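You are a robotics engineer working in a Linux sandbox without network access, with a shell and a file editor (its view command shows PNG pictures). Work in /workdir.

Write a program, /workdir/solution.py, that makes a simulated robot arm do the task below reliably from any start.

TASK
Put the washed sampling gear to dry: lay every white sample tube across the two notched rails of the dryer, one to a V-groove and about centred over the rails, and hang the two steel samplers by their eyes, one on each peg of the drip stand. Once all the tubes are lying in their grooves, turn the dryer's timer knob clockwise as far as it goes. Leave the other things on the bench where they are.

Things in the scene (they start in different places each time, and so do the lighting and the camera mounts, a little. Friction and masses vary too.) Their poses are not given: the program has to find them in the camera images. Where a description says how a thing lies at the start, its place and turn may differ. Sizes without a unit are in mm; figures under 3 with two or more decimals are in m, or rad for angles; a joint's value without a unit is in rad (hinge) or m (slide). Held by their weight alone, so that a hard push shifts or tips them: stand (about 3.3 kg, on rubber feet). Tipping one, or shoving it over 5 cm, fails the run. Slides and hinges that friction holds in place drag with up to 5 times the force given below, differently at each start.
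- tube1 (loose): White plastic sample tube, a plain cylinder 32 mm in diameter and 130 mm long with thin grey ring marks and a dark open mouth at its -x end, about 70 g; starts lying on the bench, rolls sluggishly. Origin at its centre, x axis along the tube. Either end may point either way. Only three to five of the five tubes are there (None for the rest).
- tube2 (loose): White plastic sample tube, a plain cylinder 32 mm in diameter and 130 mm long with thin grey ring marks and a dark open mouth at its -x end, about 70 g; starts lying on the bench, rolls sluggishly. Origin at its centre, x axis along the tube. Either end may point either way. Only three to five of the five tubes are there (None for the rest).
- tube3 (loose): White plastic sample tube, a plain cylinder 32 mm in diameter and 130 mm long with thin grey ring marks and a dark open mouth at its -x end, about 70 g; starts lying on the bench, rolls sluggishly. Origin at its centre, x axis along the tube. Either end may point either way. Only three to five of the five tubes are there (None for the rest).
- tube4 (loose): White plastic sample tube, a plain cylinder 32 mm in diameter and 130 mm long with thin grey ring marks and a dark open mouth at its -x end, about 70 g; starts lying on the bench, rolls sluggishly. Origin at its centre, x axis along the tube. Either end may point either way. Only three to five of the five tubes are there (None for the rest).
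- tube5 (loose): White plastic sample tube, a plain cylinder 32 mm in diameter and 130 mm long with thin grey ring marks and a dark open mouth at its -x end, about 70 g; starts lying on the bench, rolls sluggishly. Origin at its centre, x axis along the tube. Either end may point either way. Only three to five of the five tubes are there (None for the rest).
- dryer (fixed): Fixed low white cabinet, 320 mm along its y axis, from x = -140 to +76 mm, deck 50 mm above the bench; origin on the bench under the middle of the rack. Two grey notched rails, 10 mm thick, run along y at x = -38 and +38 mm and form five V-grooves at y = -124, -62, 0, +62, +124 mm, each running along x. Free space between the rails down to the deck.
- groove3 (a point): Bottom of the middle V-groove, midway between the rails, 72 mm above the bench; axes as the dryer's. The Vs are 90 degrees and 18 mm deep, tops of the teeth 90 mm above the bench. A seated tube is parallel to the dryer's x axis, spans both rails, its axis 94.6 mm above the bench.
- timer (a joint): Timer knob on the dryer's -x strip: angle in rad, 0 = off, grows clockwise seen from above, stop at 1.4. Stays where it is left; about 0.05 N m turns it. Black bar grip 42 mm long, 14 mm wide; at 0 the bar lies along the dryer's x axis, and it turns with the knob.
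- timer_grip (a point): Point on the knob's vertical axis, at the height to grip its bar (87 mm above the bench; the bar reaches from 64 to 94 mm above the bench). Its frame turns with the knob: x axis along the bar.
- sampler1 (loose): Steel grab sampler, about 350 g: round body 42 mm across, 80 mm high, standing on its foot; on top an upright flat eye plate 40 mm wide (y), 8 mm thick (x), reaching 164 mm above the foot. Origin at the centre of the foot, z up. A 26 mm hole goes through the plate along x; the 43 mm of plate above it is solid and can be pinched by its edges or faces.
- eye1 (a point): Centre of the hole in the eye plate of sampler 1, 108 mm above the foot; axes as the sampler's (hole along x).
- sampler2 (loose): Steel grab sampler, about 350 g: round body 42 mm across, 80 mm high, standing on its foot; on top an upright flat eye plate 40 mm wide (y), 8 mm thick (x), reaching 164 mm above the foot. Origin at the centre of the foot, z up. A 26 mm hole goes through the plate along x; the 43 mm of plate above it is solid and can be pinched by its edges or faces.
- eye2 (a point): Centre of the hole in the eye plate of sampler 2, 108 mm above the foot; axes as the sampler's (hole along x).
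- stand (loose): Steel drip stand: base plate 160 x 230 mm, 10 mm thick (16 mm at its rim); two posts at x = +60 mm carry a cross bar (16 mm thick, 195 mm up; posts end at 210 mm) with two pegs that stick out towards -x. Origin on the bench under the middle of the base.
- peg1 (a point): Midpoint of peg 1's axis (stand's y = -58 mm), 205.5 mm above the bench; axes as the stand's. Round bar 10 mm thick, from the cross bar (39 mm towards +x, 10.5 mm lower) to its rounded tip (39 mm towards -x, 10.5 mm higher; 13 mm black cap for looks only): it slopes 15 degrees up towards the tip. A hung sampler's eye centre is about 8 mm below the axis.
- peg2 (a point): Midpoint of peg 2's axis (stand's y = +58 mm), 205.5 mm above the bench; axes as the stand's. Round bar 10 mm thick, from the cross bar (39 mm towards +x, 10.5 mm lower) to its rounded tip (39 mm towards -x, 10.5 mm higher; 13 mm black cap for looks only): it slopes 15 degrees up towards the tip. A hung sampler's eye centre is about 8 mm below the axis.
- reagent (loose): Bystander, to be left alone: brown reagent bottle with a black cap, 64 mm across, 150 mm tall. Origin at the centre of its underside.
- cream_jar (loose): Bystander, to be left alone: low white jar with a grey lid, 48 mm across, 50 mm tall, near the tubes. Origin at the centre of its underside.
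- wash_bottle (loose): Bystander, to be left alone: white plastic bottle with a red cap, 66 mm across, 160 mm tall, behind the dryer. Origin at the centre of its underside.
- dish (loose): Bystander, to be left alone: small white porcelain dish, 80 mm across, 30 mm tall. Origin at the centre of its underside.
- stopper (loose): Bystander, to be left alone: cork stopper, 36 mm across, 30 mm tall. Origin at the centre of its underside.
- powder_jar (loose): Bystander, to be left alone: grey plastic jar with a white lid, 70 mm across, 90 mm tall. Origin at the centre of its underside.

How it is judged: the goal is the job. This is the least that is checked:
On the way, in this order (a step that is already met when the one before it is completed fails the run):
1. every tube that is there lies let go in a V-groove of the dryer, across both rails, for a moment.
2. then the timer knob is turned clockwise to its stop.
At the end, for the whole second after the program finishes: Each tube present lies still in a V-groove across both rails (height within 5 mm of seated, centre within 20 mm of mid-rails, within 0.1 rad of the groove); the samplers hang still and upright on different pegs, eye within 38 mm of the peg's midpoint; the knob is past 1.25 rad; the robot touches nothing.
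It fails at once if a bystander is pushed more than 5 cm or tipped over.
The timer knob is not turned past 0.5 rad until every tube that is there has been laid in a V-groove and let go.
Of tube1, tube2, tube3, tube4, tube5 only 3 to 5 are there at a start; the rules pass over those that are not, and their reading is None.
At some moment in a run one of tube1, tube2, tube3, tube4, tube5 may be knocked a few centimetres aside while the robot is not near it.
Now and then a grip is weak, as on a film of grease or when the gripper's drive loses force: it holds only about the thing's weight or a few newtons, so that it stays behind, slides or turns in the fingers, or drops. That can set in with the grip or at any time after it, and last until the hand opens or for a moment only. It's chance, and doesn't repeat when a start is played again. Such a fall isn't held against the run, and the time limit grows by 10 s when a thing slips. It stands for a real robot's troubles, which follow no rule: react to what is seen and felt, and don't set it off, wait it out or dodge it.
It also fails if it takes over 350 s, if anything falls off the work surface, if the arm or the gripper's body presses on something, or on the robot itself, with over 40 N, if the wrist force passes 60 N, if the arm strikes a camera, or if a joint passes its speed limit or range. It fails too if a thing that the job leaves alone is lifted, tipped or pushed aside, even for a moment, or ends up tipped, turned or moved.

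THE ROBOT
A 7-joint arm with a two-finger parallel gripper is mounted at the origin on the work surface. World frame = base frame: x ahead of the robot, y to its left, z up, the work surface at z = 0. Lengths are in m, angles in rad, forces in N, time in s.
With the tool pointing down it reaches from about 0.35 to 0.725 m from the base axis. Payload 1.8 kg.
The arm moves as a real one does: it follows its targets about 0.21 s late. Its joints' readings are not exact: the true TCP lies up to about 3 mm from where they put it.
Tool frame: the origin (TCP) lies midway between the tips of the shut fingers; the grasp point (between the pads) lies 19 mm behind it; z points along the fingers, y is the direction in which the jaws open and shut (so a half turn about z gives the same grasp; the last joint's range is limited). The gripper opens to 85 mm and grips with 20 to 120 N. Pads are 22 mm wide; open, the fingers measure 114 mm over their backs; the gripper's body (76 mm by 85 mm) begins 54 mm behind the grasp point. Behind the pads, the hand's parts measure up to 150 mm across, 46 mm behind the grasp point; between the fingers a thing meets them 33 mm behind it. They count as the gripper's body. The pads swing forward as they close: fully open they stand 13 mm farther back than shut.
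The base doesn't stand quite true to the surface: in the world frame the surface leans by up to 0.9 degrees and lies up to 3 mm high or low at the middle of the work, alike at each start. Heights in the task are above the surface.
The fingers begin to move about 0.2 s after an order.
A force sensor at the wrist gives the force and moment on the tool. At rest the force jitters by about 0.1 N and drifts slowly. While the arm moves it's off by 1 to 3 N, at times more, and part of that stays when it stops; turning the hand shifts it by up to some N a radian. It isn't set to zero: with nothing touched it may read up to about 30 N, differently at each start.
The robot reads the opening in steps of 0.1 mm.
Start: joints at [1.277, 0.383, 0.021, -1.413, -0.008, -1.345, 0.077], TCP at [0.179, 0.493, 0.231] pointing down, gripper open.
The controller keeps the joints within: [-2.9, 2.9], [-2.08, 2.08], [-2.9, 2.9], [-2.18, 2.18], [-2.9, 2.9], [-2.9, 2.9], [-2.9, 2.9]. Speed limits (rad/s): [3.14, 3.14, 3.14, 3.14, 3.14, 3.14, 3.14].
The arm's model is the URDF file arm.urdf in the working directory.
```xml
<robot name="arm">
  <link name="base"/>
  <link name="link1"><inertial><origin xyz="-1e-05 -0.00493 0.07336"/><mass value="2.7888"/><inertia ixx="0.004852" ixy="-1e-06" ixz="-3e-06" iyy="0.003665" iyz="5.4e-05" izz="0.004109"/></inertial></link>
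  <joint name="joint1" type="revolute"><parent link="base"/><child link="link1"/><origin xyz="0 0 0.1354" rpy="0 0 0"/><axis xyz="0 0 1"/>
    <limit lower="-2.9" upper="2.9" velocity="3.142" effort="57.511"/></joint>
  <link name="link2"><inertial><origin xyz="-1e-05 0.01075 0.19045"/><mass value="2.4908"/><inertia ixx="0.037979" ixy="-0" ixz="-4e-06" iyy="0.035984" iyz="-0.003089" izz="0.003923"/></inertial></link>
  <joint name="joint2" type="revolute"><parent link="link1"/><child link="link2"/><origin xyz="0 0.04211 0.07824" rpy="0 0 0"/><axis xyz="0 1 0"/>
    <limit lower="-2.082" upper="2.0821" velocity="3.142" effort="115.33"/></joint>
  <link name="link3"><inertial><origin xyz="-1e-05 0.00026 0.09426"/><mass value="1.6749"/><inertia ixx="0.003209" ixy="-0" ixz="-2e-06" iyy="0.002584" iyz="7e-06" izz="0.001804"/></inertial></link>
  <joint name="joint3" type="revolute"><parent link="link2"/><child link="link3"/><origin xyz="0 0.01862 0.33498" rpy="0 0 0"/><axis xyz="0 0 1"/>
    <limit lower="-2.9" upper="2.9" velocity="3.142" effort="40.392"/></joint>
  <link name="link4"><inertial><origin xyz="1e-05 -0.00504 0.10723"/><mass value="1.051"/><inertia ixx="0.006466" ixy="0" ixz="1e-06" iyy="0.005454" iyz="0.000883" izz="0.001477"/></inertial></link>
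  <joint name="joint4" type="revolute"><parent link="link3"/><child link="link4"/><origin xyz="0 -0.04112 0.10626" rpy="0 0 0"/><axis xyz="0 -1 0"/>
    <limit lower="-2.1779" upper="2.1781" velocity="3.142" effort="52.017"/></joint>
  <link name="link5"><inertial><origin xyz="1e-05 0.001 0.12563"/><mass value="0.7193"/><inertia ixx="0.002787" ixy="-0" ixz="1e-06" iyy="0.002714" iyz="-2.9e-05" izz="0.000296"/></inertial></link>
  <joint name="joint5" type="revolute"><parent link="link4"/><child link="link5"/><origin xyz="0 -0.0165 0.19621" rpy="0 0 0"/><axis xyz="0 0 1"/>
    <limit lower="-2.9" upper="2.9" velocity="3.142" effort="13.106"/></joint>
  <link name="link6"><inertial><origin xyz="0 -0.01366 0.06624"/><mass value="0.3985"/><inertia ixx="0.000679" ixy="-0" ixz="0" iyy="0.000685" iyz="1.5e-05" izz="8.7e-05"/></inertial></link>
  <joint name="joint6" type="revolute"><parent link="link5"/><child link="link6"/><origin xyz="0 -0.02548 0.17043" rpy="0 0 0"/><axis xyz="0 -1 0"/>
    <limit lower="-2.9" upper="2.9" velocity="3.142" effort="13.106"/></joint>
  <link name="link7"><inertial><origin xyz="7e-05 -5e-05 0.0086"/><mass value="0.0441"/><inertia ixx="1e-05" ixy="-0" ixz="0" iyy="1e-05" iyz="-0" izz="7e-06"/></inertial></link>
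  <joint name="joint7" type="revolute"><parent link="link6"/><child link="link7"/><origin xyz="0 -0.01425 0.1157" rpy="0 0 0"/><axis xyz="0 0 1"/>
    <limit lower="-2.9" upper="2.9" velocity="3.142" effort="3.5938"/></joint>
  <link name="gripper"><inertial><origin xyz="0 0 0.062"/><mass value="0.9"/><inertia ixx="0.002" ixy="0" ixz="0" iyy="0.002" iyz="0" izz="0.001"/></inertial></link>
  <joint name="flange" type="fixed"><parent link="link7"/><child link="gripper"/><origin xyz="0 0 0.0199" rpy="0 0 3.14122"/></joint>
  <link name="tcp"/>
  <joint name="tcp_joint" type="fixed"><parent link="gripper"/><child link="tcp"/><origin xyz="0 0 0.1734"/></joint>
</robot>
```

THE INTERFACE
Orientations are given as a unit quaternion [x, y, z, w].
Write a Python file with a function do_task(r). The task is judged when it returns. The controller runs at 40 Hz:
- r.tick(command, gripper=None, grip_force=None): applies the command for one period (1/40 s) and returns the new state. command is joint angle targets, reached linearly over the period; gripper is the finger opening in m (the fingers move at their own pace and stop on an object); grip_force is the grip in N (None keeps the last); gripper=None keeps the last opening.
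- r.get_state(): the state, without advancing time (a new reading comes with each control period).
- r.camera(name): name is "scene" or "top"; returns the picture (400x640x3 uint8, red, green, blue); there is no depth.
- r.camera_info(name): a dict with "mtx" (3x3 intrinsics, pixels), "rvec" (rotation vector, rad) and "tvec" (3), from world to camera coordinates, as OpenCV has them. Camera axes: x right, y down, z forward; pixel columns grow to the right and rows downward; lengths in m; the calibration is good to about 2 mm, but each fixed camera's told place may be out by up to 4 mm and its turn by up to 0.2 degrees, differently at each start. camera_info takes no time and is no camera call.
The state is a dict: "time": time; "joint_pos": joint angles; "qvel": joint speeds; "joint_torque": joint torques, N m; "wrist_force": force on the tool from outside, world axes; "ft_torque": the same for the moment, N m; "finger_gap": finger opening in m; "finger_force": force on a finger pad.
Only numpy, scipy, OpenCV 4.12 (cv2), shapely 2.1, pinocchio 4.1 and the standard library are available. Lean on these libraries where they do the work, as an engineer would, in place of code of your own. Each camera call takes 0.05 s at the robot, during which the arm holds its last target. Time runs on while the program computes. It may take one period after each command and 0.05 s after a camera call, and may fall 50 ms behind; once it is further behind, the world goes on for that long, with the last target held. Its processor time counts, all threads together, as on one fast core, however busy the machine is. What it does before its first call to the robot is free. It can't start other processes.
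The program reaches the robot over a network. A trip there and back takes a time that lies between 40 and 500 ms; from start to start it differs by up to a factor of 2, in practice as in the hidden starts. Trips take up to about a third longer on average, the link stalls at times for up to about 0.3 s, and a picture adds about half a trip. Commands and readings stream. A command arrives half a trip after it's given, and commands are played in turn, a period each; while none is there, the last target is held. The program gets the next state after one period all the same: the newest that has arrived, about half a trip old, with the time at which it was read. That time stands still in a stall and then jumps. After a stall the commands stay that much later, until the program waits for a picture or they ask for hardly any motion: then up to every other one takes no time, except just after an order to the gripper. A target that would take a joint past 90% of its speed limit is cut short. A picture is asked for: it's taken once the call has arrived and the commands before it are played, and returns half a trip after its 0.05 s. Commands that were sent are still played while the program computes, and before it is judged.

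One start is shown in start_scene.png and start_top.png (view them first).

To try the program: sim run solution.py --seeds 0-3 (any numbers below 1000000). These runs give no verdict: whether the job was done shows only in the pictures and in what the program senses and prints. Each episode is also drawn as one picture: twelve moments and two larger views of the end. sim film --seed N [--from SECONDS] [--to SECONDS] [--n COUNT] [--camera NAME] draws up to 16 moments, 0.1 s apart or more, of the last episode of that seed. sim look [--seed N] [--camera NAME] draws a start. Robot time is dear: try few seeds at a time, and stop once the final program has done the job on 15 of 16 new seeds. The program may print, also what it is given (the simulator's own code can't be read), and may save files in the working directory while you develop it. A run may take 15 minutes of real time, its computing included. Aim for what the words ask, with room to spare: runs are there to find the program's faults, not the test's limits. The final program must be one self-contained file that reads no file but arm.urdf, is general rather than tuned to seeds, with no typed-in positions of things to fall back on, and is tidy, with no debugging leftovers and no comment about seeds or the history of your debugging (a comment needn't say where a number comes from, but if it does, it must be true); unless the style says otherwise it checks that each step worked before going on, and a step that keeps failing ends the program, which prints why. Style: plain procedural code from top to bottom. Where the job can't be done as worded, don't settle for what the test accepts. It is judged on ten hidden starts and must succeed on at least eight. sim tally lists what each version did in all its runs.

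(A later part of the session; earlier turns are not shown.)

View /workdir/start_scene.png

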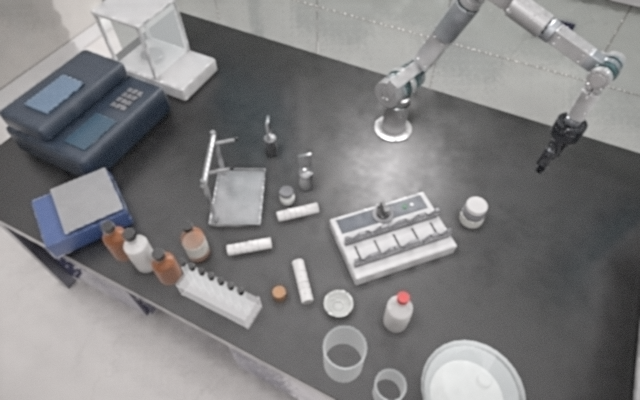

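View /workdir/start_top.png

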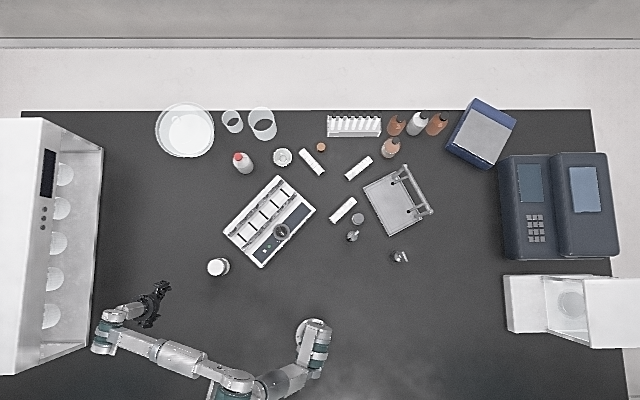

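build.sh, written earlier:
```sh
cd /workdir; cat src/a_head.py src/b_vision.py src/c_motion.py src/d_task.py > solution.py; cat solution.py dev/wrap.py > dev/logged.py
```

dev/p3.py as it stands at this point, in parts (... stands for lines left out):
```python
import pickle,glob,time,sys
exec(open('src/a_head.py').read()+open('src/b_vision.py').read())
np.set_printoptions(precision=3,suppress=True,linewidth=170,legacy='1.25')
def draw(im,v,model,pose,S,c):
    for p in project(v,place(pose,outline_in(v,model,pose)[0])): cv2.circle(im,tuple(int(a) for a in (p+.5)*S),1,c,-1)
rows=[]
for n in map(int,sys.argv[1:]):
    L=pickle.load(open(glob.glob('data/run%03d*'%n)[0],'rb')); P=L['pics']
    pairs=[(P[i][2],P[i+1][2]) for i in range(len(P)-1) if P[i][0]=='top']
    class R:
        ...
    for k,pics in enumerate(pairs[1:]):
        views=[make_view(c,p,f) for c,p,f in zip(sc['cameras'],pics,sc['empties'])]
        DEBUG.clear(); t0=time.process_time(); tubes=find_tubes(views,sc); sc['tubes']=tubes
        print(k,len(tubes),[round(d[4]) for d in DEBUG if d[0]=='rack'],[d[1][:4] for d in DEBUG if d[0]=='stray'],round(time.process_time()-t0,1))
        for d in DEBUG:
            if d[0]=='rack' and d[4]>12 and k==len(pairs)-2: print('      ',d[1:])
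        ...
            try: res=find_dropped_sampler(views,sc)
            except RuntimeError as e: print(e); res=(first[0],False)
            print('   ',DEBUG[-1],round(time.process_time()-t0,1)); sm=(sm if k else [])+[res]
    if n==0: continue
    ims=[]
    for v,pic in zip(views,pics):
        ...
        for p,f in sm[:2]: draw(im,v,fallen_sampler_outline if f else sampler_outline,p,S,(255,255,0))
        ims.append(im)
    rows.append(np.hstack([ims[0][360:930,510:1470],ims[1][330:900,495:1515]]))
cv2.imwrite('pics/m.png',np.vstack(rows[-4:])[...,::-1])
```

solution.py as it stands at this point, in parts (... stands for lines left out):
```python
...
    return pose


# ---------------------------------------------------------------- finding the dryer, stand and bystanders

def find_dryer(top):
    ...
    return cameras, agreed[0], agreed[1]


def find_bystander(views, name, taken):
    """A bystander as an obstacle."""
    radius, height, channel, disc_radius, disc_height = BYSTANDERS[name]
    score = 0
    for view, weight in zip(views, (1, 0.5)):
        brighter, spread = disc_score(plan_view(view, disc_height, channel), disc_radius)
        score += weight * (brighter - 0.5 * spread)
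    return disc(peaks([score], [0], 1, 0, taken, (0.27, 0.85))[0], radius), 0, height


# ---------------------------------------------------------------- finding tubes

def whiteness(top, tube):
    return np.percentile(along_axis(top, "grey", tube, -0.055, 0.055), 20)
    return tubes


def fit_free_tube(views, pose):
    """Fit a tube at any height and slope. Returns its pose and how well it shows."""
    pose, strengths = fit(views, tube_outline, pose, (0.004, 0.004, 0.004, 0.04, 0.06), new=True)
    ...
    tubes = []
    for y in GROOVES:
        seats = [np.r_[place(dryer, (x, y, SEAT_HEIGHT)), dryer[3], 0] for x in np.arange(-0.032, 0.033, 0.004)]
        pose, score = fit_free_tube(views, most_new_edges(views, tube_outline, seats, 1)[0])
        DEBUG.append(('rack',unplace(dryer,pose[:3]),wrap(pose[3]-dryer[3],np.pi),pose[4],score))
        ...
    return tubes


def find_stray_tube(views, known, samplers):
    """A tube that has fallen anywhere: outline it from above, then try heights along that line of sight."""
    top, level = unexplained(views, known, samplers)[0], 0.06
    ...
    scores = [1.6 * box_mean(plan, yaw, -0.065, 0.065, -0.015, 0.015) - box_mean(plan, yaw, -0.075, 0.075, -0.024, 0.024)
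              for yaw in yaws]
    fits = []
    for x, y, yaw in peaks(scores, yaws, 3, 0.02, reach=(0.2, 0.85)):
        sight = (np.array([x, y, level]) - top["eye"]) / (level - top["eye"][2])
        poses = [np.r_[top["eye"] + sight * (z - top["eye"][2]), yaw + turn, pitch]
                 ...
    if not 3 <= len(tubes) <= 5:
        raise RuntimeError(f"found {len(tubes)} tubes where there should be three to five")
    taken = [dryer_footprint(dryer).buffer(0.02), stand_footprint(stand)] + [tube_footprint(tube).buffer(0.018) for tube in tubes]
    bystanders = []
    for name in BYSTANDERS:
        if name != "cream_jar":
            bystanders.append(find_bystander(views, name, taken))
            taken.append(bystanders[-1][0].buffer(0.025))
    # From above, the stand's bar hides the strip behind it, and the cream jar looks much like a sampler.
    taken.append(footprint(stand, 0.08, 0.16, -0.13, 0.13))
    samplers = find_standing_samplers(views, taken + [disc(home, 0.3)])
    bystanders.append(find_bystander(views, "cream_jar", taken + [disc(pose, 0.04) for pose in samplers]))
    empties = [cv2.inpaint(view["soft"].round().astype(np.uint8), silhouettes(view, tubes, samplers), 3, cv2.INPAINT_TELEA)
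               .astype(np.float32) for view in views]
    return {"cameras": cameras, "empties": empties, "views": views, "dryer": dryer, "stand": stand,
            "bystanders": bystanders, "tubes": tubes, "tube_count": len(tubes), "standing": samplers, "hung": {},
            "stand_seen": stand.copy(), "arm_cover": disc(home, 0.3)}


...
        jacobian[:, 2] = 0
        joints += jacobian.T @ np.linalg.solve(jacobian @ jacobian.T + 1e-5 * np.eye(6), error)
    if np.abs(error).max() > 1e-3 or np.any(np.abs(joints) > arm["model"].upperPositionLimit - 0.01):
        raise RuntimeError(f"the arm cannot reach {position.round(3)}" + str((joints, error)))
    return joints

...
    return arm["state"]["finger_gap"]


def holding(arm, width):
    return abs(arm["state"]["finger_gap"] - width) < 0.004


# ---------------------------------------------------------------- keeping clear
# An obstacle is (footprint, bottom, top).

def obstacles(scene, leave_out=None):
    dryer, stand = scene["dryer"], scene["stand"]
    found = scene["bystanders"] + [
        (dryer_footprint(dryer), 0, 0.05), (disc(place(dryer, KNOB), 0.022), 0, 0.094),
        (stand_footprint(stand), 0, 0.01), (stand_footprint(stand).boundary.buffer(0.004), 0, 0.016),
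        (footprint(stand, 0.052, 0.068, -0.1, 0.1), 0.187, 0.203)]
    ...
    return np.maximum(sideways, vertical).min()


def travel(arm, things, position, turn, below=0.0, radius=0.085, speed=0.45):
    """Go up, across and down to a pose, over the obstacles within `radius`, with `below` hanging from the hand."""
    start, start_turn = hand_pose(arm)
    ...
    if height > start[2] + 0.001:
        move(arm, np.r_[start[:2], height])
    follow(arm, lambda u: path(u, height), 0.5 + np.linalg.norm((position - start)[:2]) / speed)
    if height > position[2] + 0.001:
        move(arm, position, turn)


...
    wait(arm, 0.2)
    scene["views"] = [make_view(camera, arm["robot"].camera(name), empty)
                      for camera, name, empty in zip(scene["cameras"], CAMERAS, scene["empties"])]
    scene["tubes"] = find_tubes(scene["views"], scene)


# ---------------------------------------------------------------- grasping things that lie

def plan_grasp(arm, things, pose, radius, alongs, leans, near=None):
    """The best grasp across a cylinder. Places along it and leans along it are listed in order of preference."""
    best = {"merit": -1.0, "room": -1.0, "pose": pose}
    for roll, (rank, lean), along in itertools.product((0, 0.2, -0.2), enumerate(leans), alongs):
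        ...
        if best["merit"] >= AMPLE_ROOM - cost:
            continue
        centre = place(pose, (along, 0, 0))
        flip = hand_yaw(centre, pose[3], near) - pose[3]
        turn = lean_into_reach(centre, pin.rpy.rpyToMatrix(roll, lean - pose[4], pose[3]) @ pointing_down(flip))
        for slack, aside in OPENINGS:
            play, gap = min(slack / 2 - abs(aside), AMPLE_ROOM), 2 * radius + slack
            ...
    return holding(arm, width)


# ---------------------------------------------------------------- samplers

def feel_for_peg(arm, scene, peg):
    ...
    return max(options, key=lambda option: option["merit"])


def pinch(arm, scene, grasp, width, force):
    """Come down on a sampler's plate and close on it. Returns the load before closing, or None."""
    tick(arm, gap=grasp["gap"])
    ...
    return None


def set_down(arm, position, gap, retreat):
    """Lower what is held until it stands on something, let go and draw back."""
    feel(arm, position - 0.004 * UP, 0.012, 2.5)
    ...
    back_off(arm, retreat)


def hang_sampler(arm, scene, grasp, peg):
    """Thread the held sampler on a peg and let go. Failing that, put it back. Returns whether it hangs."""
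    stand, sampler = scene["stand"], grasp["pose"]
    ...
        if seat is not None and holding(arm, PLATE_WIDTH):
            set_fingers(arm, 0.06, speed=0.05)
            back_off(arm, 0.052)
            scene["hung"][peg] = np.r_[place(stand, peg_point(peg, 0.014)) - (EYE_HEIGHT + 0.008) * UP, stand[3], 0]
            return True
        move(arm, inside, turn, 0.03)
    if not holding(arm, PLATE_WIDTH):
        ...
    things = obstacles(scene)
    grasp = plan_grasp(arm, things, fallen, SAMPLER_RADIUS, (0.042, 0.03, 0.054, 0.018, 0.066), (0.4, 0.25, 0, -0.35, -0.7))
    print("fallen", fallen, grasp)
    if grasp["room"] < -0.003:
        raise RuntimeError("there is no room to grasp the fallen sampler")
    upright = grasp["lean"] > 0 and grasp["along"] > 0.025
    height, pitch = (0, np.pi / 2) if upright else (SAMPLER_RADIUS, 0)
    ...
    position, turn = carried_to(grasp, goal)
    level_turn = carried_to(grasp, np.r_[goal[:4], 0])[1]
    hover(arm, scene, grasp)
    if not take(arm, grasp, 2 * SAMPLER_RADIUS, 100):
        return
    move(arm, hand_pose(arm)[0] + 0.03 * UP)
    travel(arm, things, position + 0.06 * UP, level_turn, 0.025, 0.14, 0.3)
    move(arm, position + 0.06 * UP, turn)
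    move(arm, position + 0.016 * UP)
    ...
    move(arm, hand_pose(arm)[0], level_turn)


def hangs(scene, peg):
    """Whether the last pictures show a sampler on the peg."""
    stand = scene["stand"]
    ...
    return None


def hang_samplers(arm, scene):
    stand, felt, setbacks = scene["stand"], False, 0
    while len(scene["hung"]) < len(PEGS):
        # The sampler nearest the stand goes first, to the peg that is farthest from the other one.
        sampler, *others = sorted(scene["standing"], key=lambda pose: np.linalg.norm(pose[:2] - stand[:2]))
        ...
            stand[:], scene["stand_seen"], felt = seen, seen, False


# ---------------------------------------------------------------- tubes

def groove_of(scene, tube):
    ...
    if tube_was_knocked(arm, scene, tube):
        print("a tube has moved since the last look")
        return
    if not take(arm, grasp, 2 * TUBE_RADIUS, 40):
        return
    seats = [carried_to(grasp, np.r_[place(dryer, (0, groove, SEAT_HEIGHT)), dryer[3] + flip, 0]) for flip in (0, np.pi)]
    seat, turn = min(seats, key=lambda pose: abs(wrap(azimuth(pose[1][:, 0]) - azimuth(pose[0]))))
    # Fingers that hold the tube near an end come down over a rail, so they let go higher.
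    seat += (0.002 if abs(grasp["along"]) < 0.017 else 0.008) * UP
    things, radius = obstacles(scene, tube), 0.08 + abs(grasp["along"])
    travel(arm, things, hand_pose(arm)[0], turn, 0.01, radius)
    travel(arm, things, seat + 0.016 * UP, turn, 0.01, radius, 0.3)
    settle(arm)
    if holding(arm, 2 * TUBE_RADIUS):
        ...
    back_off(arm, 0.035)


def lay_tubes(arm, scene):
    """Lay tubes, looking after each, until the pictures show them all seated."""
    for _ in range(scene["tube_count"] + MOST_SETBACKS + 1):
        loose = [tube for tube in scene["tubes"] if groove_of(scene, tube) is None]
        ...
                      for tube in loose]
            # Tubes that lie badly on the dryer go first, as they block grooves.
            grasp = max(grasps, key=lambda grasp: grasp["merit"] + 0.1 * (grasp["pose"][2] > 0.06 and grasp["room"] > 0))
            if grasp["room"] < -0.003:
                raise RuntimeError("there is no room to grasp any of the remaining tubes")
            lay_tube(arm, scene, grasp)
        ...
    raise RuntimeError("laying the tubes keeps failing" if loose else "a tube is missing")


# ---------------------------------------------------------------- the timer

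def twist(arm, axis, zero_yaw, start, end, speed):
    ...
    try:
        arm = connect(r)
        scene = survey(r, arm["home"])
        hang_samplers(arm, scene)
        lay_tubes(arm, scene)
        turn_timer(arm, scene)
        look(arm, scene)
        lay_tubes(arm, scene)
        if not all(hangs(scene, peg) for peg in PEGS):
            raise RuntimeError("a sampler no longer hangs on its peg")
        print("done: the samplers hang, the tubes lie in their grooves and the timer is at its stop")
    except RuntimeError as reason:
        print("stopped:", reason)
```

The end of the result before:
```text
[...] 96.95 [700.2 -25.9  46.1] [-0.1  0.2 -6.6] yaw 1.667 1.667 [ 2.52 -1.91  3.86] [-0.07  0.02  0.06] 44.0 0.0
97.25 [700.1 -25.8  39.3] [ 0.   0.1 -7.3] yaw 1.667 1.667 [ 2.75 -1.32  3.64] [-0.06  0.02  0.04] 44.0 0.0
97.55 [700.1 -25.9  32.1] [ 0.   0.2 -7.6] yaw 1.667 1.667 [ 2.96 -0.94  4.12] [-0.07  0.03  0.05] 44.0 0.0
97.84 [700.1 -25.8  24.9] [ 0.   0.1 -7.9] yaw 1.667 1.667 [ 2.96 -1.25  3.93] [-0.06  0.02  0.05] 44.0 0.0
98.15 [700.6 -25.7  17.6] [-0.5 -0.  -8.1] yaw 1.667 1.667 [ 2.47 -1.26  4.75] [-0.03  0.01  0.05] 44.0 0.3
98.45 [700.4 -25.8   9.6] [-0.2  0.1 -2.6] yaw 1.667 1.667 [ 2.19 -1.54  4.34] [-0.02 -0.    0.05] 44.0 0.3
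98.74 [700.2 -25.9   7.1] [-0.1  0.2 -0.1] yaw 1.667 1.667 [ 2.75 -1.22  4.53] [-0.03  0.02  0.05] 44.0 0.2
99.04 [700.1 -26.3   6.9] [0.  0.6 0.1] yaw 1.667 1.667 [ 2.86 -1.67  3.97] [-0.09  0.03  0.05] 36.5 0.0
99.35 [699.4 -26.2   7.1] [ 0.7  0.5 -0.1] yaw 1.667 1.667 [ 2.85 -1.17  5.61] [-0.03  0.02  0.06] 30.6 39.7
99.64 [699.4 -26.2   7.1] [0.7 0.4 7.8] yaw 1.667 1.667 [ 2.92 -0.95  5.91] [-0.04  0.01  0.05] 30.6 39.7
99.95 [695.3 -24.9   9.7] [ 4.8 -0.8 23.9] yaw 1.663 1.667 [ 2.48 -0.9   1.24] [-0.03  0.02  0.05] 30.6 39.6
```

```bash
cd /workdir; python3 - <<'E'
s=open('src/b_vision.py').read()
i=s.index("def fit_free_tube"); j=s.index("def find_stray_tube")
s=s[:i]+'''def fit_raised_tube(views, pose, steps=(0.004, 0.004, 0.004, 0.04, 0.06)):
    """Fit a tube off the bench, by default at any height and slope. Returns its pose and how well it shows."""
    pose, strengths = fit(views, tube_outline, pose, steps, new=True)
    return pose, np.sqrt(np.prod(strengths)) * np.clip((whiteness(views[0], pose) - 130) / 40, 0, 1)


def find_racked_tubes(views, dryer):
    """Tubes in or near the grooves. One is taken to lie level unless a slope fits much better."""
    tubes = []
    for y in GROOVES:
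        seats = [np.r_[place(dryer, (x, y, SEAT_HEIGHT)), dryer[3], 0] for x in np.arange(-0.032, 0.033, 0.004)]
        seat = most_new_edges(views, tube_outline, seats, 1)[0]
        level, level_score = fit_raised_tube(views, seat, (0.002, 0.002, 0, 0.02, 0))
        free, free_score = fit_raised_tube(views, seat)
        pose, score = (level, level_score) if level_score > 0.7 * free_score else (free, free_score)
        DEBUG.append(('rack',unplace(dryer,pose[:3]),wrap(pose[3]-dryer[3],np.pi),pose[4],score,level_score,free_score))
        if score > 14 and is_apart(pose, tubes):
            tubes.append(pose)
    return tubes


'''+s[j:]
s=s.replace("fit_free_tube","fit_raised_tube").replace("reach=(0.2, 0.85)","reach=(0.2, 0.88)")
s=s.replace('''def find_bystander(views, name, taken):
    """A bystander as an obstacle."""
    radius, height,''','''def find_bystander(views, name, taken):
    """A bystander's footprint."""
    radius, _,''').replace("(0.27, 0.85))[0], radius), 0, height","(0.27, 0.85))[0], radius)")
s=s.replace('''    bystanders = []
''','''    bystanders = {}
''').replace('''            bystanders.append(find_bystander(views, name, taken))
            taken.append(bystanders[-1][0].buffer(0.025))''','''            bystanders[name] = find_bystander(views, name, taken)
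            taken.append(bystanders[name].buffer(0.025))''').replace('''bystanders.append(find_bystander(views, "cream_jar", taken + [disc(pose, 0.04) for pose in samplers]))''','''bystanders["cream_jar"] = find_bystander(views, "cream_jar", taken + [disc(pose, 0.04) for pose in samplers])''')
s=s.replace('''# ---------------------------------------------------------------- finding tubes
''','''def follow_bystanders(views, scene):
    """Find the light bystanders again near where they were, in case a rolling tube has nudged one."""
    for name in ("stopper", "dish", "cream_jar"):
        elsewhere = shapely.box(-1, -1, 1, 1) - scene["bystanders"][name].centroid.buffer(0.025)
        scene["bystanders"][name] = find_bystander(views, name, [elsewhere] + [tube_footprint(tube) for tube in scene["tubes"]])


# ---------------------------------------------------------------- finding tubes
''')
open('src/b_vision.py','w').write(s)

s=open('src/c_motion.py').read()
s=s.replace(' + str((joints, error))','')
s=s.replace('''    found = scene["bystanders"] + [
''','''    found = [(shape.buffer(0.002), 0, BYSTANDERS[name][1]) for name, shape in scene["bystanders"].items()]
    found += [
''')
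s=s.replace("radius=0.085, speed=0.45):","radius=0.085, speed=0.45, stay_up=False):").replace("    if height > position[2] + 0.001:\n","    if height > position[2] + 0.001 and not stay_up:\n")
s=s.replace('''    scene["tubes"] = find_tubes(scene["views"], scene)
''','''    scene["tubes"] = find_tubes(scene["views"], scene)
    follow_bystanders(scene["views"], scene)
''')
s=s.replace('''def holding(arm, width):
    return abs(arm["state"]["finger_gap"] - width) < 0.004
''','''def holding(arm, width):
    return abs(arm["state"]["finger_gap"] - width) < 0.004


def close_on(arm, width, force):
    """Close the fingers gently. Returns whether they stopped on something of that width."""
    set_fingers(arm, max(width - 0.014, 0), force, 0.05)
    return holding(arm, width)
''')
open('src/c_motion.py','w').write(s)

s=open('src/d_task.py').read()
s=s.replace('''leans, near=None):
    """The best grasp across a cylinder. Places along it and leans along it are listed in order of preference."""''','''leans, seat_yaw=None):
    """The best grasp across a cylinder. Places along it and leans along it are listed in order of preference."""''')
s=s.replace('''        flip = hand_yaw(centre, pose[3], near) - pose[3]
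''','''        flip = hand_yaw(centre, pose[3], seat_yaw) - pose[3]
        if seat_yaw is not None and abs(along) > 0.025:
            # A tube held near an end must point ahead, to keep the hand from the bottle behind the dryer.
            flip = np.pi * (along > 0)
''')
i=s.index("def take("); j=s.index("# ---------------------------------------------------------------- samplers")
s=s[:i]+'''def descend(arm, grasp, speed):
    """From the hover, feel the way down to the grasp. Returns whether the hand got there."""
    start = hand_pose(arm)[0]
    touch = feel(arm, grasp["position"], speed, 4, grasp["turn"])
    if touch is None or np.linalg.norm(touch - grasp["position"]) < 0.005:
        return True
    print("the fingers landed on something")
    move(arm, start)
    return False


def lift(arm, grasp, width, force, least_weight=0.0):
    """Grip and lift a little. A grip that feels weak or bears no weight is let go and taken again."""
    position = hand_pose(arm)[0]
    for _ in range(3):
        empty = resting_load(arm) if least_weight else None
        if not close_on(arm, width, force):
            print("the fingers did not close on the thing")
            set_fingers(arm, grasp["gap"], speed=0.05)
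            break
        move(arm, position + 0.012 * UP, speed=0.025)
        bears = not least_weight or (empty - resting_load(arm))[2] > least_weight
        print("lift", arm["state"]["finger_gap"], arm["state"]["finger_force"], None if empty is None else (empty - load(arm["state"]))[2])
        if bears and holding(arm, width) and arm["state"]["finger_force"] > 0.6 * force:
            return True
        print("the grip is weak")
        feel(arm, position, 0.012, 2.5)
        set_fingers(arm, grasp["gap"], speed=0.05)
        move(arm, position, speed=0.02)
    back_off(arm, 0.045)
    return False


'''+s[j:]
i=s.index("def pinch("); j=s.index("def set_down")
s=s[:i]+'''def straddle_plate(arm, scene, grasp):
    """Come down with the fingers on either side of a sampler's plate. Returns whether that worked."""
    tick(arm, gap=grasp["gap"])
    rise = grasp["pose"][2] + SAMPLER_HEIGHT + 0.008 - grasp["position"][2]
    above = grasp["position"] + rise / grasp["turn"][2, 2] * grasp["turn"][:, 2]
    travel(arm, obstacles(scene, grasp["pose"]), above, grasp["turn"])
    return descend(arm, grasp, 0.03)


def pick_sampler(arm, scene, sampler):
    """Square the plate by pinching its faces, then lift it by its edges, which centres its eye."""
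    faces = plan_pinch(scene, sampler, sampler[3] + np.pi / 2, 0.134, (0.04, 0.032, 0.026))
    print("sampler", sampler, faces["room"], faces["gap"])
    if faces["room"] > 0:
        if not straddle_plate(arm, scene, faces):
            return None
        squared = close_on(arm, PLATE_THICKNESS, 60)
        set_fingers(arm, max(0.026, arm["state"]["finger_gap"] + 0.01), speed=0.06)
        back_off(arm, 0.038)
        if not squared:
            print("the fingers missed the sampler's plate")
            return None
    edges = plan_pinch(scene, sampler, sampler[3], SAMPLER_GRIP, (0.066, 0.058, 0.052))
    print("edges", edges["room"], edges["gap"])
    if edges["room"] < -0.005:
        raise RuntimeError("there is no room to grasp a sampler")
    return edges if straddle_plate(arm, scene, edges) and lift(arm, edges, PLATE_WIDTH, 80, 1.8) else None


'''+s[j:]
s=s.replace('''            scene["hung"][peg] = np.r_[place(stand, peg_point(peg, 0.014)) - (EYE_HEIGHT + 0.008) * UP, stand[3], 0]
''','''            scene["hung"][peg] = hanging_pose(stand, peg, 0.014)
''')
s=s.replace('''def hang_sampler(''','''def hanging_pose(stand, peg, along):
    return np.r_[place(stand, peg_point(peg, along)) - (EYE_HEIGHT + 0.008) * UP, stand[3], 0]


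def hang_sampler(''')
s=s.replace('''    if not take(arm, grasp, 2 * SAMPLER_RADIUS, 100):
        return
    move(arm, hand_pose(arm)[0] + 0.03 * UP)
''','''    if not (descend(arm, grasp, 0.02) and lift(arm, grasp, 2 * SAMPLER_RADIUS, 100, 1.5)):
        return
    back_off(arm, 0.04)
''')
s=s.replace('''    if grasp["room"] < -0.003:
        raise RuntimeError("there is no room to grasp the fallen''','''    if grasp["room"] < -0.005:
        raise RuntimeError("there is no room to grasp the fallen''')
i=s.index("def hangs("); j=s.index("# ---------------------------------------------------------------- tubes")
s=s[:i]+'''def find_hung_samplers(scene):
    """The samplers that the last pictures show on the pegs, by peg."""
    hung = {}
    for peg in PEGS:
        poses = [hanging_pose(scene["stand_seen"], peg, along) for along in np.arange(-0.03, 0.031, 0.003)]
        pose = most_new_edges(scene["views"], sampler_outline, poses, 1)[0]
        pose, strengths = fit(scene["views"], sampler_outline, pose, (0.002, 0.002, 0.002, 0.1, 0), new=True)
        print("hangs", peg, unplace(scene["stand"], pose[:3]), np.array(strengths))
        if sum(strengths) > 18:
            hung[peg] = pose
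    return hung


def recount_samplers(scene):
    """Account for both samplers in the last pictures. Returns the pose of one that has fallen over, or None."""
    fits = [fit_standing_sampler(scene["views"], *pose[:4]) for pose in scene["standing"]]
    print("refit", fits)
    scene["standing"] = [pose for pose, score in fits if score > 30]
    if len(scene["standing"]) < len(PEGS):
        scene["hung"] = find_hung_samplers(scene)
    while len(scene["hung"]) + len(scene["standing"]) < len(PEGS):
        pose, has_fallen = find_dropped_sampler(scene["views"], scene)
        print("dropped", DEBUG[-1])
        if has_fallen:
            return pose
        scene["standing"].append(pose)
    return None


def hang_next_sampler(arm, scene):
    """Try to hang the sampler nearest the stand on the free peg that is farthest from the other one."""
    stand = scene["stand"]
    sampler, *others = sorted(scene["standing"], key=lambda pose: np.linalg.norm(pose[:2] - stand[:2]))
    peg = max((y for y in PEGS if y not in scene["hung"]),
              key=lambda y: np.linalg.norm(place(stand, (-0.06, y, 0))[:2] - (others or [sampler])[0][:2]))
    scene["stand_felt"] = scene["stand_felt"] or feel_for_peg(arm, scene, peg)
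    grasp = pick_sampler(arm, scene, sampler) if scene["stand_felt"] else None
    if grasp is None or not hang_sampler(arm, scene, grasp, peg):
        return False
    scene["standing"] = others
    return True


def hang_samplers(arm, scene):
    """Hang samplers, looking again after each setback, until the pictures show one on each peg."""
    for _ in range(MOST_SETBACKS + 2):
        seen = fit(scene["views"], stand_outline, scene["stand_seen"])[0]
        if np.linalg.norm((seen - scene["stand_seen"]) * (1, 1, 0, 0.1, 0)) > 0.003:
            print("the stand has moved")
            scene.update(stand=seen, stand_seen=seen.copy(), stand_felt=False)
        fallen = recount_samplers(scene)
        if len(scene["hung"]) == len(PEGS):
            return
        if fallen is not None:
            print("a sampler has fallen over")
            right_sampler(arm, scene, fallen)
        else:
            while len(scene["hung"]) < len(PEGS) and hang_next_sampler(arm, scene):
                pass
        look(arm, scene)
    raise RuntimeError("hanging the samplers keeps failing")


'''+s[j:]
s=s.replace('''    if not take(arm, grasp, 2 * TUBE_RADIUS, 40):
        return
''','''    if not (descend(arm, grasp, 0.025) and lift(arm, grasp, 2 * TUBE_RADIUS, 40)):
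        return
''')
s=s.replace("travel(arm, things, hand_pose(arm)[0], turn, 0.01, radius)\n    travel(arm, things, seat + 0.016 * UP, turn, 0.01, radius, 0.3)",
"""# Turned before it is carried over the dryer, a tube that drops there lands square to the rails.
    travel(arm, things, hand_pose(arm)[0] + 0.03 * UP, turn, 0.01, radius, stay_up=True)
    travel(arm, things, seat + 0.016 * UP, turn, 0.01, radius, 0.3)""")
i=s.index("def lay_tubes("); j=s.index("# ---------------------------------------------------------------- the timer")
s=s[:i]+'''def plan_shove(arm, scene, tube):
    """A push along a hemmed-in tube's axis that leaves room to grasp it: (start, end, turn), or None."""
    things = obstacles(scene, tube)
    solid = shapely.union_all([shape for shape, bottom, _ in things if bottom == 0])
    for distance, sign in itertools.product((0.03, 0.05, 0.07, 0.09), (-1, 1)):
        shoved = np.r_[place(tube, (sign * distance, 0, 0)), tube[3:]]
        ahead = footprint(tube, sign * TUBE_HALF, sign * (TUBE_HALF + distance + 0.005), -0.011, 0.011)
        if ahead.intersects(solid) or plan_grasp(arm, things, shoved, TUBE_RADIUS, (sign * 0.048,), (0,))["room"] < 0.003:
            continue
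        for aside in (0, 0.005, -0.005, 0.01, -0.01):
            start, end = (place(tube, (sign * x, aside, -0.006)) for x in (-TUBE_HALF - 0.024, -TUBE_HALF - 0.013 + distance))
            turn = pointing_down(hand_yaw(start, tube[3] + np.pi / 2))
            if all(hand_clearance(things, point, turn, 0) > 0.002 for point in np.linspace(start, end, 4)):
                return start, end, turn
    return None


def shove_a_tube(arm, scene, tubes):
    """Push one of the tubes into the open with the shut fingers. Returns whether there was a way to."""
    for tube in tubes:
        shove = plan_shove(arm, scene, tube) if tube[2] < 0.03 else None
        if shove:
            print("pushing a hemmed-in tube into the open")
            start, end, turn = shove
            grasp = {"position": start, "turn": turn, "gap": 0.0}
            hover(arm, scene, grasp)
            if descend(arm, grasp, 0.02):
                feel(arm, end, 0.025, 4, turn)
                move(arm, hand_pose(arm)[0] + 0.004 * (start - end) / np.linalg.norm(start - end))
                back_off(arm, 0.04)
            return True
    return False


def lay_tubes(arm, scene, easy_only=False):
    """Lay tubes, looking after each, until the pictures show them all seated or, if `easy_only`, all that have room."""
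    alongs = sorted([-0.057, *np.arange(-0.048, 0.049, 0.008), 0.057], key=abs)
    for _ in range(scene["tube_count"] + MOST_SETBACKS + 1):
        loose = [tube for tube in scene["tubes"] if groove_of(scene, tube) is None]
        print("racked", [(unplace(scene["dryer"], t[:3]).round(3).tolist(), round(float(t[4]), 2)) for t in scene["tubes"] if t[2] > 0.03])
        if not loose:
            if easy_only or len(scene["tubes"]) >= scene["tube_count"]:
                return
            look(arm, scene)
            if len(scene["tubes"]) < scene["tube_count"]:
                raise RuntimeError("a tube has gone out of sight")
            continue
        grasps = [plan_grasp(arm, obstacles(scene, tube), tube, TUBE_RADIUS, alongs, (0, 0.35, -0.35), scene["dryer"][3])
                  for tube in loose]
        # Of the tubes with room, those that block grooves go first, then those nearest the bench's edge.
        easy = [grasp for grasp in grasps if grasp["room"] > 0.004]
        if easy:
            lay_tube(arm, scene, max(easy, key=lambda grasp: (grasp["pose"][2] > 0.06, grasp["pose"][0] + 10 * grasp["merit"])))
        elif easy_only:
            return
        else:
            grasp = max(grasps, key=lambda grasp: grasp["merit"])
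            if grasp["room"] > 0.001 or not shove_a_tube(arm, scene, loose):
                if grasp["room"] < -0.005:
                    raise RuntimeError("there is no room to grasp any of the remaining tubes")
                lay_tube(arm, scene, grasp)
        look(arm, scene)
    raise RuntimeError("laying the tubes keeps failing")


'''+s[j:]
s=s.replace('''        hang_samplers(arm, scene)
        lay_tubes(arm, scene)
''','''        lay_tubes(arm, scene, easy_only=True)
        hang_samplers(arm, scene)
        lay_tubes(arm, scene)
''').replace("if not all(hangs(scene, peg) for peg in PEGS):","if len(find_hung_samplers(scene)) < len(PEGS):")
s=s.replace('''        print("done:''','''        STILL(arm, scene)
        print("done:''').replace('''        lay_tubes(arm, scene)
        turn_timer''','''        STILL(arm, scene)
        lay_tubes(arm, scene)
        turn_timer''')
s+='''

def STILL(arm, scene):
    pics = [make_view(scene["cameras"][1], arm["robot"].camera("scene")) for _ in range(4)]
    sd = np.std([p["soft"] for p in pics], axis=0)
    print("still", [float(np.sort(sd[silhouettes(pics[0], [], [pose]) > 0])[-25:].mean().round(2)) for pose in (*scene["hung"].values(), scene["dryer"])])
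'''
open('src/d_task.py','w').write(s)
s=open('src/b_vision.py').read().replace('"stand_seen": stand.copy(),','"stand_seen": stand.copy(), "stand_felt": False,'); open('src/b_vision.py','w').write(s)
s=open('dev/p3.py').read().replace("[round(d[4]) for d in DEBUG if d[0]=='rack']","[(round(d[5]),round(d[6])) for d in DEBUG if d[0]=='rack']").replace("if n==0: continue","if n not in (1,2,3,4): continue").replace("cv2.imwrite('pics/m.png',np","rows and cv2.imwrite('pics/m.png',np"); open('dev/p3.py','w').write(s)
E
sh dev/build.sh
cat > dev/p5.py <<'E'
import pickle,glob,sys
exec(open('solution.py').read())
np.set_printoptions(precision=3,suppress=True,linewidth=170,legacy='1.25')
for n,k in ((1,2),(2,2),(3,2),(4,2),(7,2),(6,1)):
    L=pickle.load(open(glob.glob('data/run%03d*'%n)[0],'rb')); P=L['pics']
    pairs=[(P[i][2],P[i+1][2]) for i in range(len(P)-1) if P[i][0]=='top']
    class R:
        def camera(s,n): return pairs[0][(n=='scene')]
        def camera_info(s,n): return L['info'][n]
        def get_state(s): return L['ticks'][0][3]
    arm=connect(R()); sc=survey(R(),arm['home']); print('run',n,'bottle-dryer',sc['bystanders']['wash_bottle'].distance(dryer_footprint(sc['dryer'])))
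    sc['views']=[make_view(c,p,e) for c,p,e in zip(sc['cameras'],pairs[k],sc['empties'])]
    sc['hung']=find_hung_samplers(sc); sc['standing']=[]; sc['tubes']=find_tubes(sc['views'],sc); old=dict(sc['bystanders']); follow_bystanders(sc['views'],sc)
    print([round(old[k].centroid.distance(v.centroid),3) for k,v in sc['bystanders'].items()])
    if n==7:
      alongs = sorted([-0.057, *np.arange(-0.048, 0.049, 0.008), 0.057], key=abs)
      for t in sc['tubes'][:3]:
        g=plan_grasp(arm,obstacles(sc,t),t,.016,alongs,(0,.35,-.35),sc['dryer'][3]); print(t,{k:g[k] for k in ('room','along','lean','gap')},plan_shove(arm,sc,t))
    if n==6:
      for t in (np.r_[place(sc['dryer'],(-.03,-.177,.016)),sc['dryer'][3],0],np.r_[place(sc['stand'],(-.097,0,.016)),sc['stand'][3]+np.pi/2,0]):
        sc['tubes']=[t]; g=plan_grasp(arm,obstacles(sc,t),t,.016,alongs,(0,.35,-.35),sc['dryer'][3]); print(t,{k:g[k] for k in ('room','along','lean','gap')},plan_shove(arm,sc,t))
E
export OMP_NUM_THREADS=1; python3 dev/p3.py 8 3 > /tmp/a & python3 dev/p3.py 7 2 6 > /tmp/b & python3 dev/p5.py; wait; cat /tmp/a /tmp/b | grep -v sam
```

```text
run 1 bottle-dryer 0.034208100064309015
hangs -0.058 [ 0.03  -0.058  0.086] [1.354 0.337]
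hangs 0.058 [0.014 0.068 0.091] [2.632 0.678]
[0.0, 0.0, 0.0, 0.0, 0.0, 0.0]
run 2 bottle-dryer 0.014443742378832104
hangs -0.058 [ 0.033 -0.056  0.084] [2.414 0.841]
hangs 0.058 [0.017 0.056 0.093] [2.225 1.317]
[0.0, 0.0, 0.0, 0.0, 0.0, 0.0]
run 3 bottle-dryer 0.007989268552728886
hangs -0.058 [-0.013 -0.06   0.1  ] [1.702 1.906]
hangs 0.058 [-0.01   0.057  0.095] [5.138 1.032]
[0.0, 0.0, 0.0, 0.0, 0.0, 0.0]
run 4 bottle-dryer 0.035569972599871026
hangs -0.058 [ 0.034 -0.058  0.088] [1.948 1.862]
hangs 0.058 [0.044 0.062 0.082] [1.096 1.27 ]
[0.0, 0.0, 0.0, 0.0, 0.0, 0.0]
run 7 bottle-dryer 0.005015700249372674
hangs -0.058 [ 0.05  -0.059  0.087] [23.71  18.512]
hangs 0.058 [0.053 0.057 0.082] [23.558 12.525]
[0.0, 0.0, 0.0, 0.0, 0.0, 0.0]
[ 0.701 -0.034  0.016  1.667  0.   ] {'room': 0.004002666834180559, 'along': -0.057, 'lean': 0, 'gap': 0.044} (array([0.692, 0.055, 0.01 ]), array([0.696, 0.014, 0.01 ]), array([[ 0.995,  0.096,  0.   ],
       [ 0.096, -0.995,  0.   ],
       [ 0.   ,  0.   , -1.   ]]))
[0.622 0.049 0.016 2.367 0.   ] {'room': 0.010016306617478267, 'along': 0.057, 'lean': 0, 'gap': 0.06} None
[0.614 0.003 0.016 2.438 0.   ] {'room': -7.282733709302316e-07, 'along': -0.048, 'lean': 0, 'gap': 0.044} None
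run 6 bottle-dryer 0.004937016682548107
hangs -0.058 [ 0.051 -0.06   0.084] [22.607 16.154]
hangs 0.058 [0.052 0.058 0.081] [23.294  4.414]
[0.0, 0.0, 0.0, 0.0, 0.0, 0.0]
[0.557 0.229 0.016 0.747 0.   ] {'room': -0.020000000000000073, 'along': 0.0, 'lean': 0, 'gap': 0.044} None
[ 0.445 -0.321  0.016  6.965  0.   ] {'room': -0.007999999999999957, 'along': 0.0, 'lean': 0, 'gap': 0.06} (array([ 0.511, -0.261,  0.01 ]), array([ 0.432, -0.325,  0.01 ]), array([[ 0.63 , -0.776,  0.   ],
       [-0.776, -0.63 ,  0.   ],
       [ 0.   ,  0.   , -1.   ]]))
== run 8 5
0 5 [(0, 0), (0, 0), (0, 0), (0, 0), (0, 0)] [] 1.7
1 6 [(0, 0), (0, 0), (0, 0), (0, 18), (28, 32)] [] 1.8
2 5 [(0, 0), (0, 0), (0, 0), (4, 7), (28, 32)] [] 1.8
3 5 [(0, 0), (0, 0), (0, 6), (33, 33), (29, 34)] [] 1.8
4 5 [(0, 0), (14, 10), (36, 37), (34, 35), (29, 34)] [] 2.1
5 5 [(2, 8), (32, 33), (38, 39), (34, 35), (29, 34)] [] 1.9
6 5 [(32, 32), (34, 34), (38, 39), (34, 34), (29, 33)] [] 2.0
7 5 [(32, 32), (34, 35), (38, 39), (34, 34), (29, 34)] [] 2.3
       (array([-0.002, -0.124,  0.095]), -0.003965161621826807, 0.0, 32.029472, 32.029472, 32.09472)
       (array([-0.001, -0.062,  0.095]), -0.0028003066689783473, 0.0, 33.89332, 33.89332, 34.588703)
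       (array([0.   , 0.001, 0.095]), -0.016418704160527042, 0.0, 37.539913, 37.539913, 38.80559)
       (array([-0.   ,  0.062,  0.095]), -0.013783711108557473, 0.0, 34.233173, 34.233173, 34.383636)
       (array([0.005, 0.124, 0.095]), -0.0004899071441577529, 0.0, 28.991907, 28.991907, 33.552265)
== run 3 5
0 5 [(0, 0), (0, 0), (0, 0), (0, 0), (0, 0)] [] 1.7
   still 5.320334815979004 gone 1.2560943126678468
1 5 [(0, 0), (0, 0), (0, 0), (0, 0), (0, 0)] [] 1.5
2 5 [(0, 0), (0, 0), (0, 0), (0, 0), (0, 0)] [] 1.6
3 5 [(0, 0), (0, 0), (0, 0), (20, 25), (1, 0)] [] 1.7
4 5 [(0, 0), (33, 33), (0, 5), (20, 23), (0, 0)] [] 1.9
5 5 [(0, 0), (33, 33), (1, 0), (20, 25), (2, 0)] [] 1.9
       (array([ 0.016, -0.061,  0.095]), 0.003881599524335755, 0.0, 32.71721, 32.71721, 33.000336)
       (array([-0.062,  0.062,  0.095]), 0.07944458642971997, 0.0, 20.308325, 20.308325, 25.24953)
== run 7 4
0 4 [(0, 0), (0, 0), (0, 0), (0, 0), (0, 0)] [] 1.3
1 4 [(0, 0), (0, 0), (32, 0), (32, 33), (0, 1)] [] 1.6
2 4 [(1, 1), (0, 2), (36, 37), (35, 35), (6, 5)] [] 1.7
3 4 [(0, 0), (30, 30), (39, 39), (35, 35), (7, 3)] [] 1.6
4 4 [(31, 31), (33, 33), (39, 39), (35, 35), (6, 4)] [] 1.7
5 4 [(30, 31), (33, 33), (39, 39), (35, 35), (0, 5)] [] 2.0
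       (array([ 0.002, -0.124,  0.095]), -0.009547401717945991, 0.0, 30.217913, 30.217913, 31.348015)
       (array([-0.008, -0.061,  0.095]), -0.008994989623528404, 0.0, 33.12756, 33.12756, 33.273148)
       (array([0.003, 0.001, 0.095]), -0.015737000755674746, 0.0, 39.07723, 39.07723, 39.18431)
       (array([0.006, 0.062, 0.095]), -0.01005963754452166, 0.0, 34.826847, 34.826847, 35.410095)
== run 2 4
0 4 [(0, 0), (0, 0), (0, 0), (0, 0), (0, 0)] [] 2.0
   still 54.31126022338867 gone 0.6802405476570129
1 4 [(0, 0), (0, 0), (0, 0), (0, 0), (0, 0)] [] 1.7
2 4 [(0, 0), (0, 0), (0, 0), (0, 0), (0, 0)] [] 1.9
3 4 [(0, 0), (0, 0), (0, 0), (0, 0), (22, 23)] [] 1.8
4 4 [(0, 0), (0, 0), (0, 0), (0, 0), (22, 23)] [] 1.8
5 4 [(0, 0), (0, 0), (0, 0), (0, 0), (22, 23)] [] 1.7
       (array([-0.01 ,  0.125,  0.095]), -0.004328914664410544, 0.0, 21.732704, 21.732704, 22.977308)
== run 6 3
0 3 [(0, 0), (0, 0), (0, 0), (0, 0), (0, 0)] [] 1.4
1 3 [(0, 0), (2, 3), (33, 34), (2, 0), (0, 0)] [] 1.8
2 3 [(2, 0), (37, 37), (36, 36), (0, 0), (0, 0)] [] 1.5
3 3 [(36, 37), (39, 40), (36, 36), (0, 0), (0, 0)] [] 1.7
4 3 [(36, 37), (39, 39), (36, 36), (0, 0), (0, 0)] [] 1.7
       (array([-0.003, -0.123,  0.095]), -0.02055479091765311, 0.0, 36.320896, 36.320896, 36.891033)
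       (array([-0.002, -0.062,  0.095]), -0.01802583589269613, 0.0, 39.371227, 39.371227, 39.42403)
       (array([-0.002, -0.   ,  0.095]), 0.006602223654957218, 0.0, 35.968845, 35.968845, 36.256283)
```

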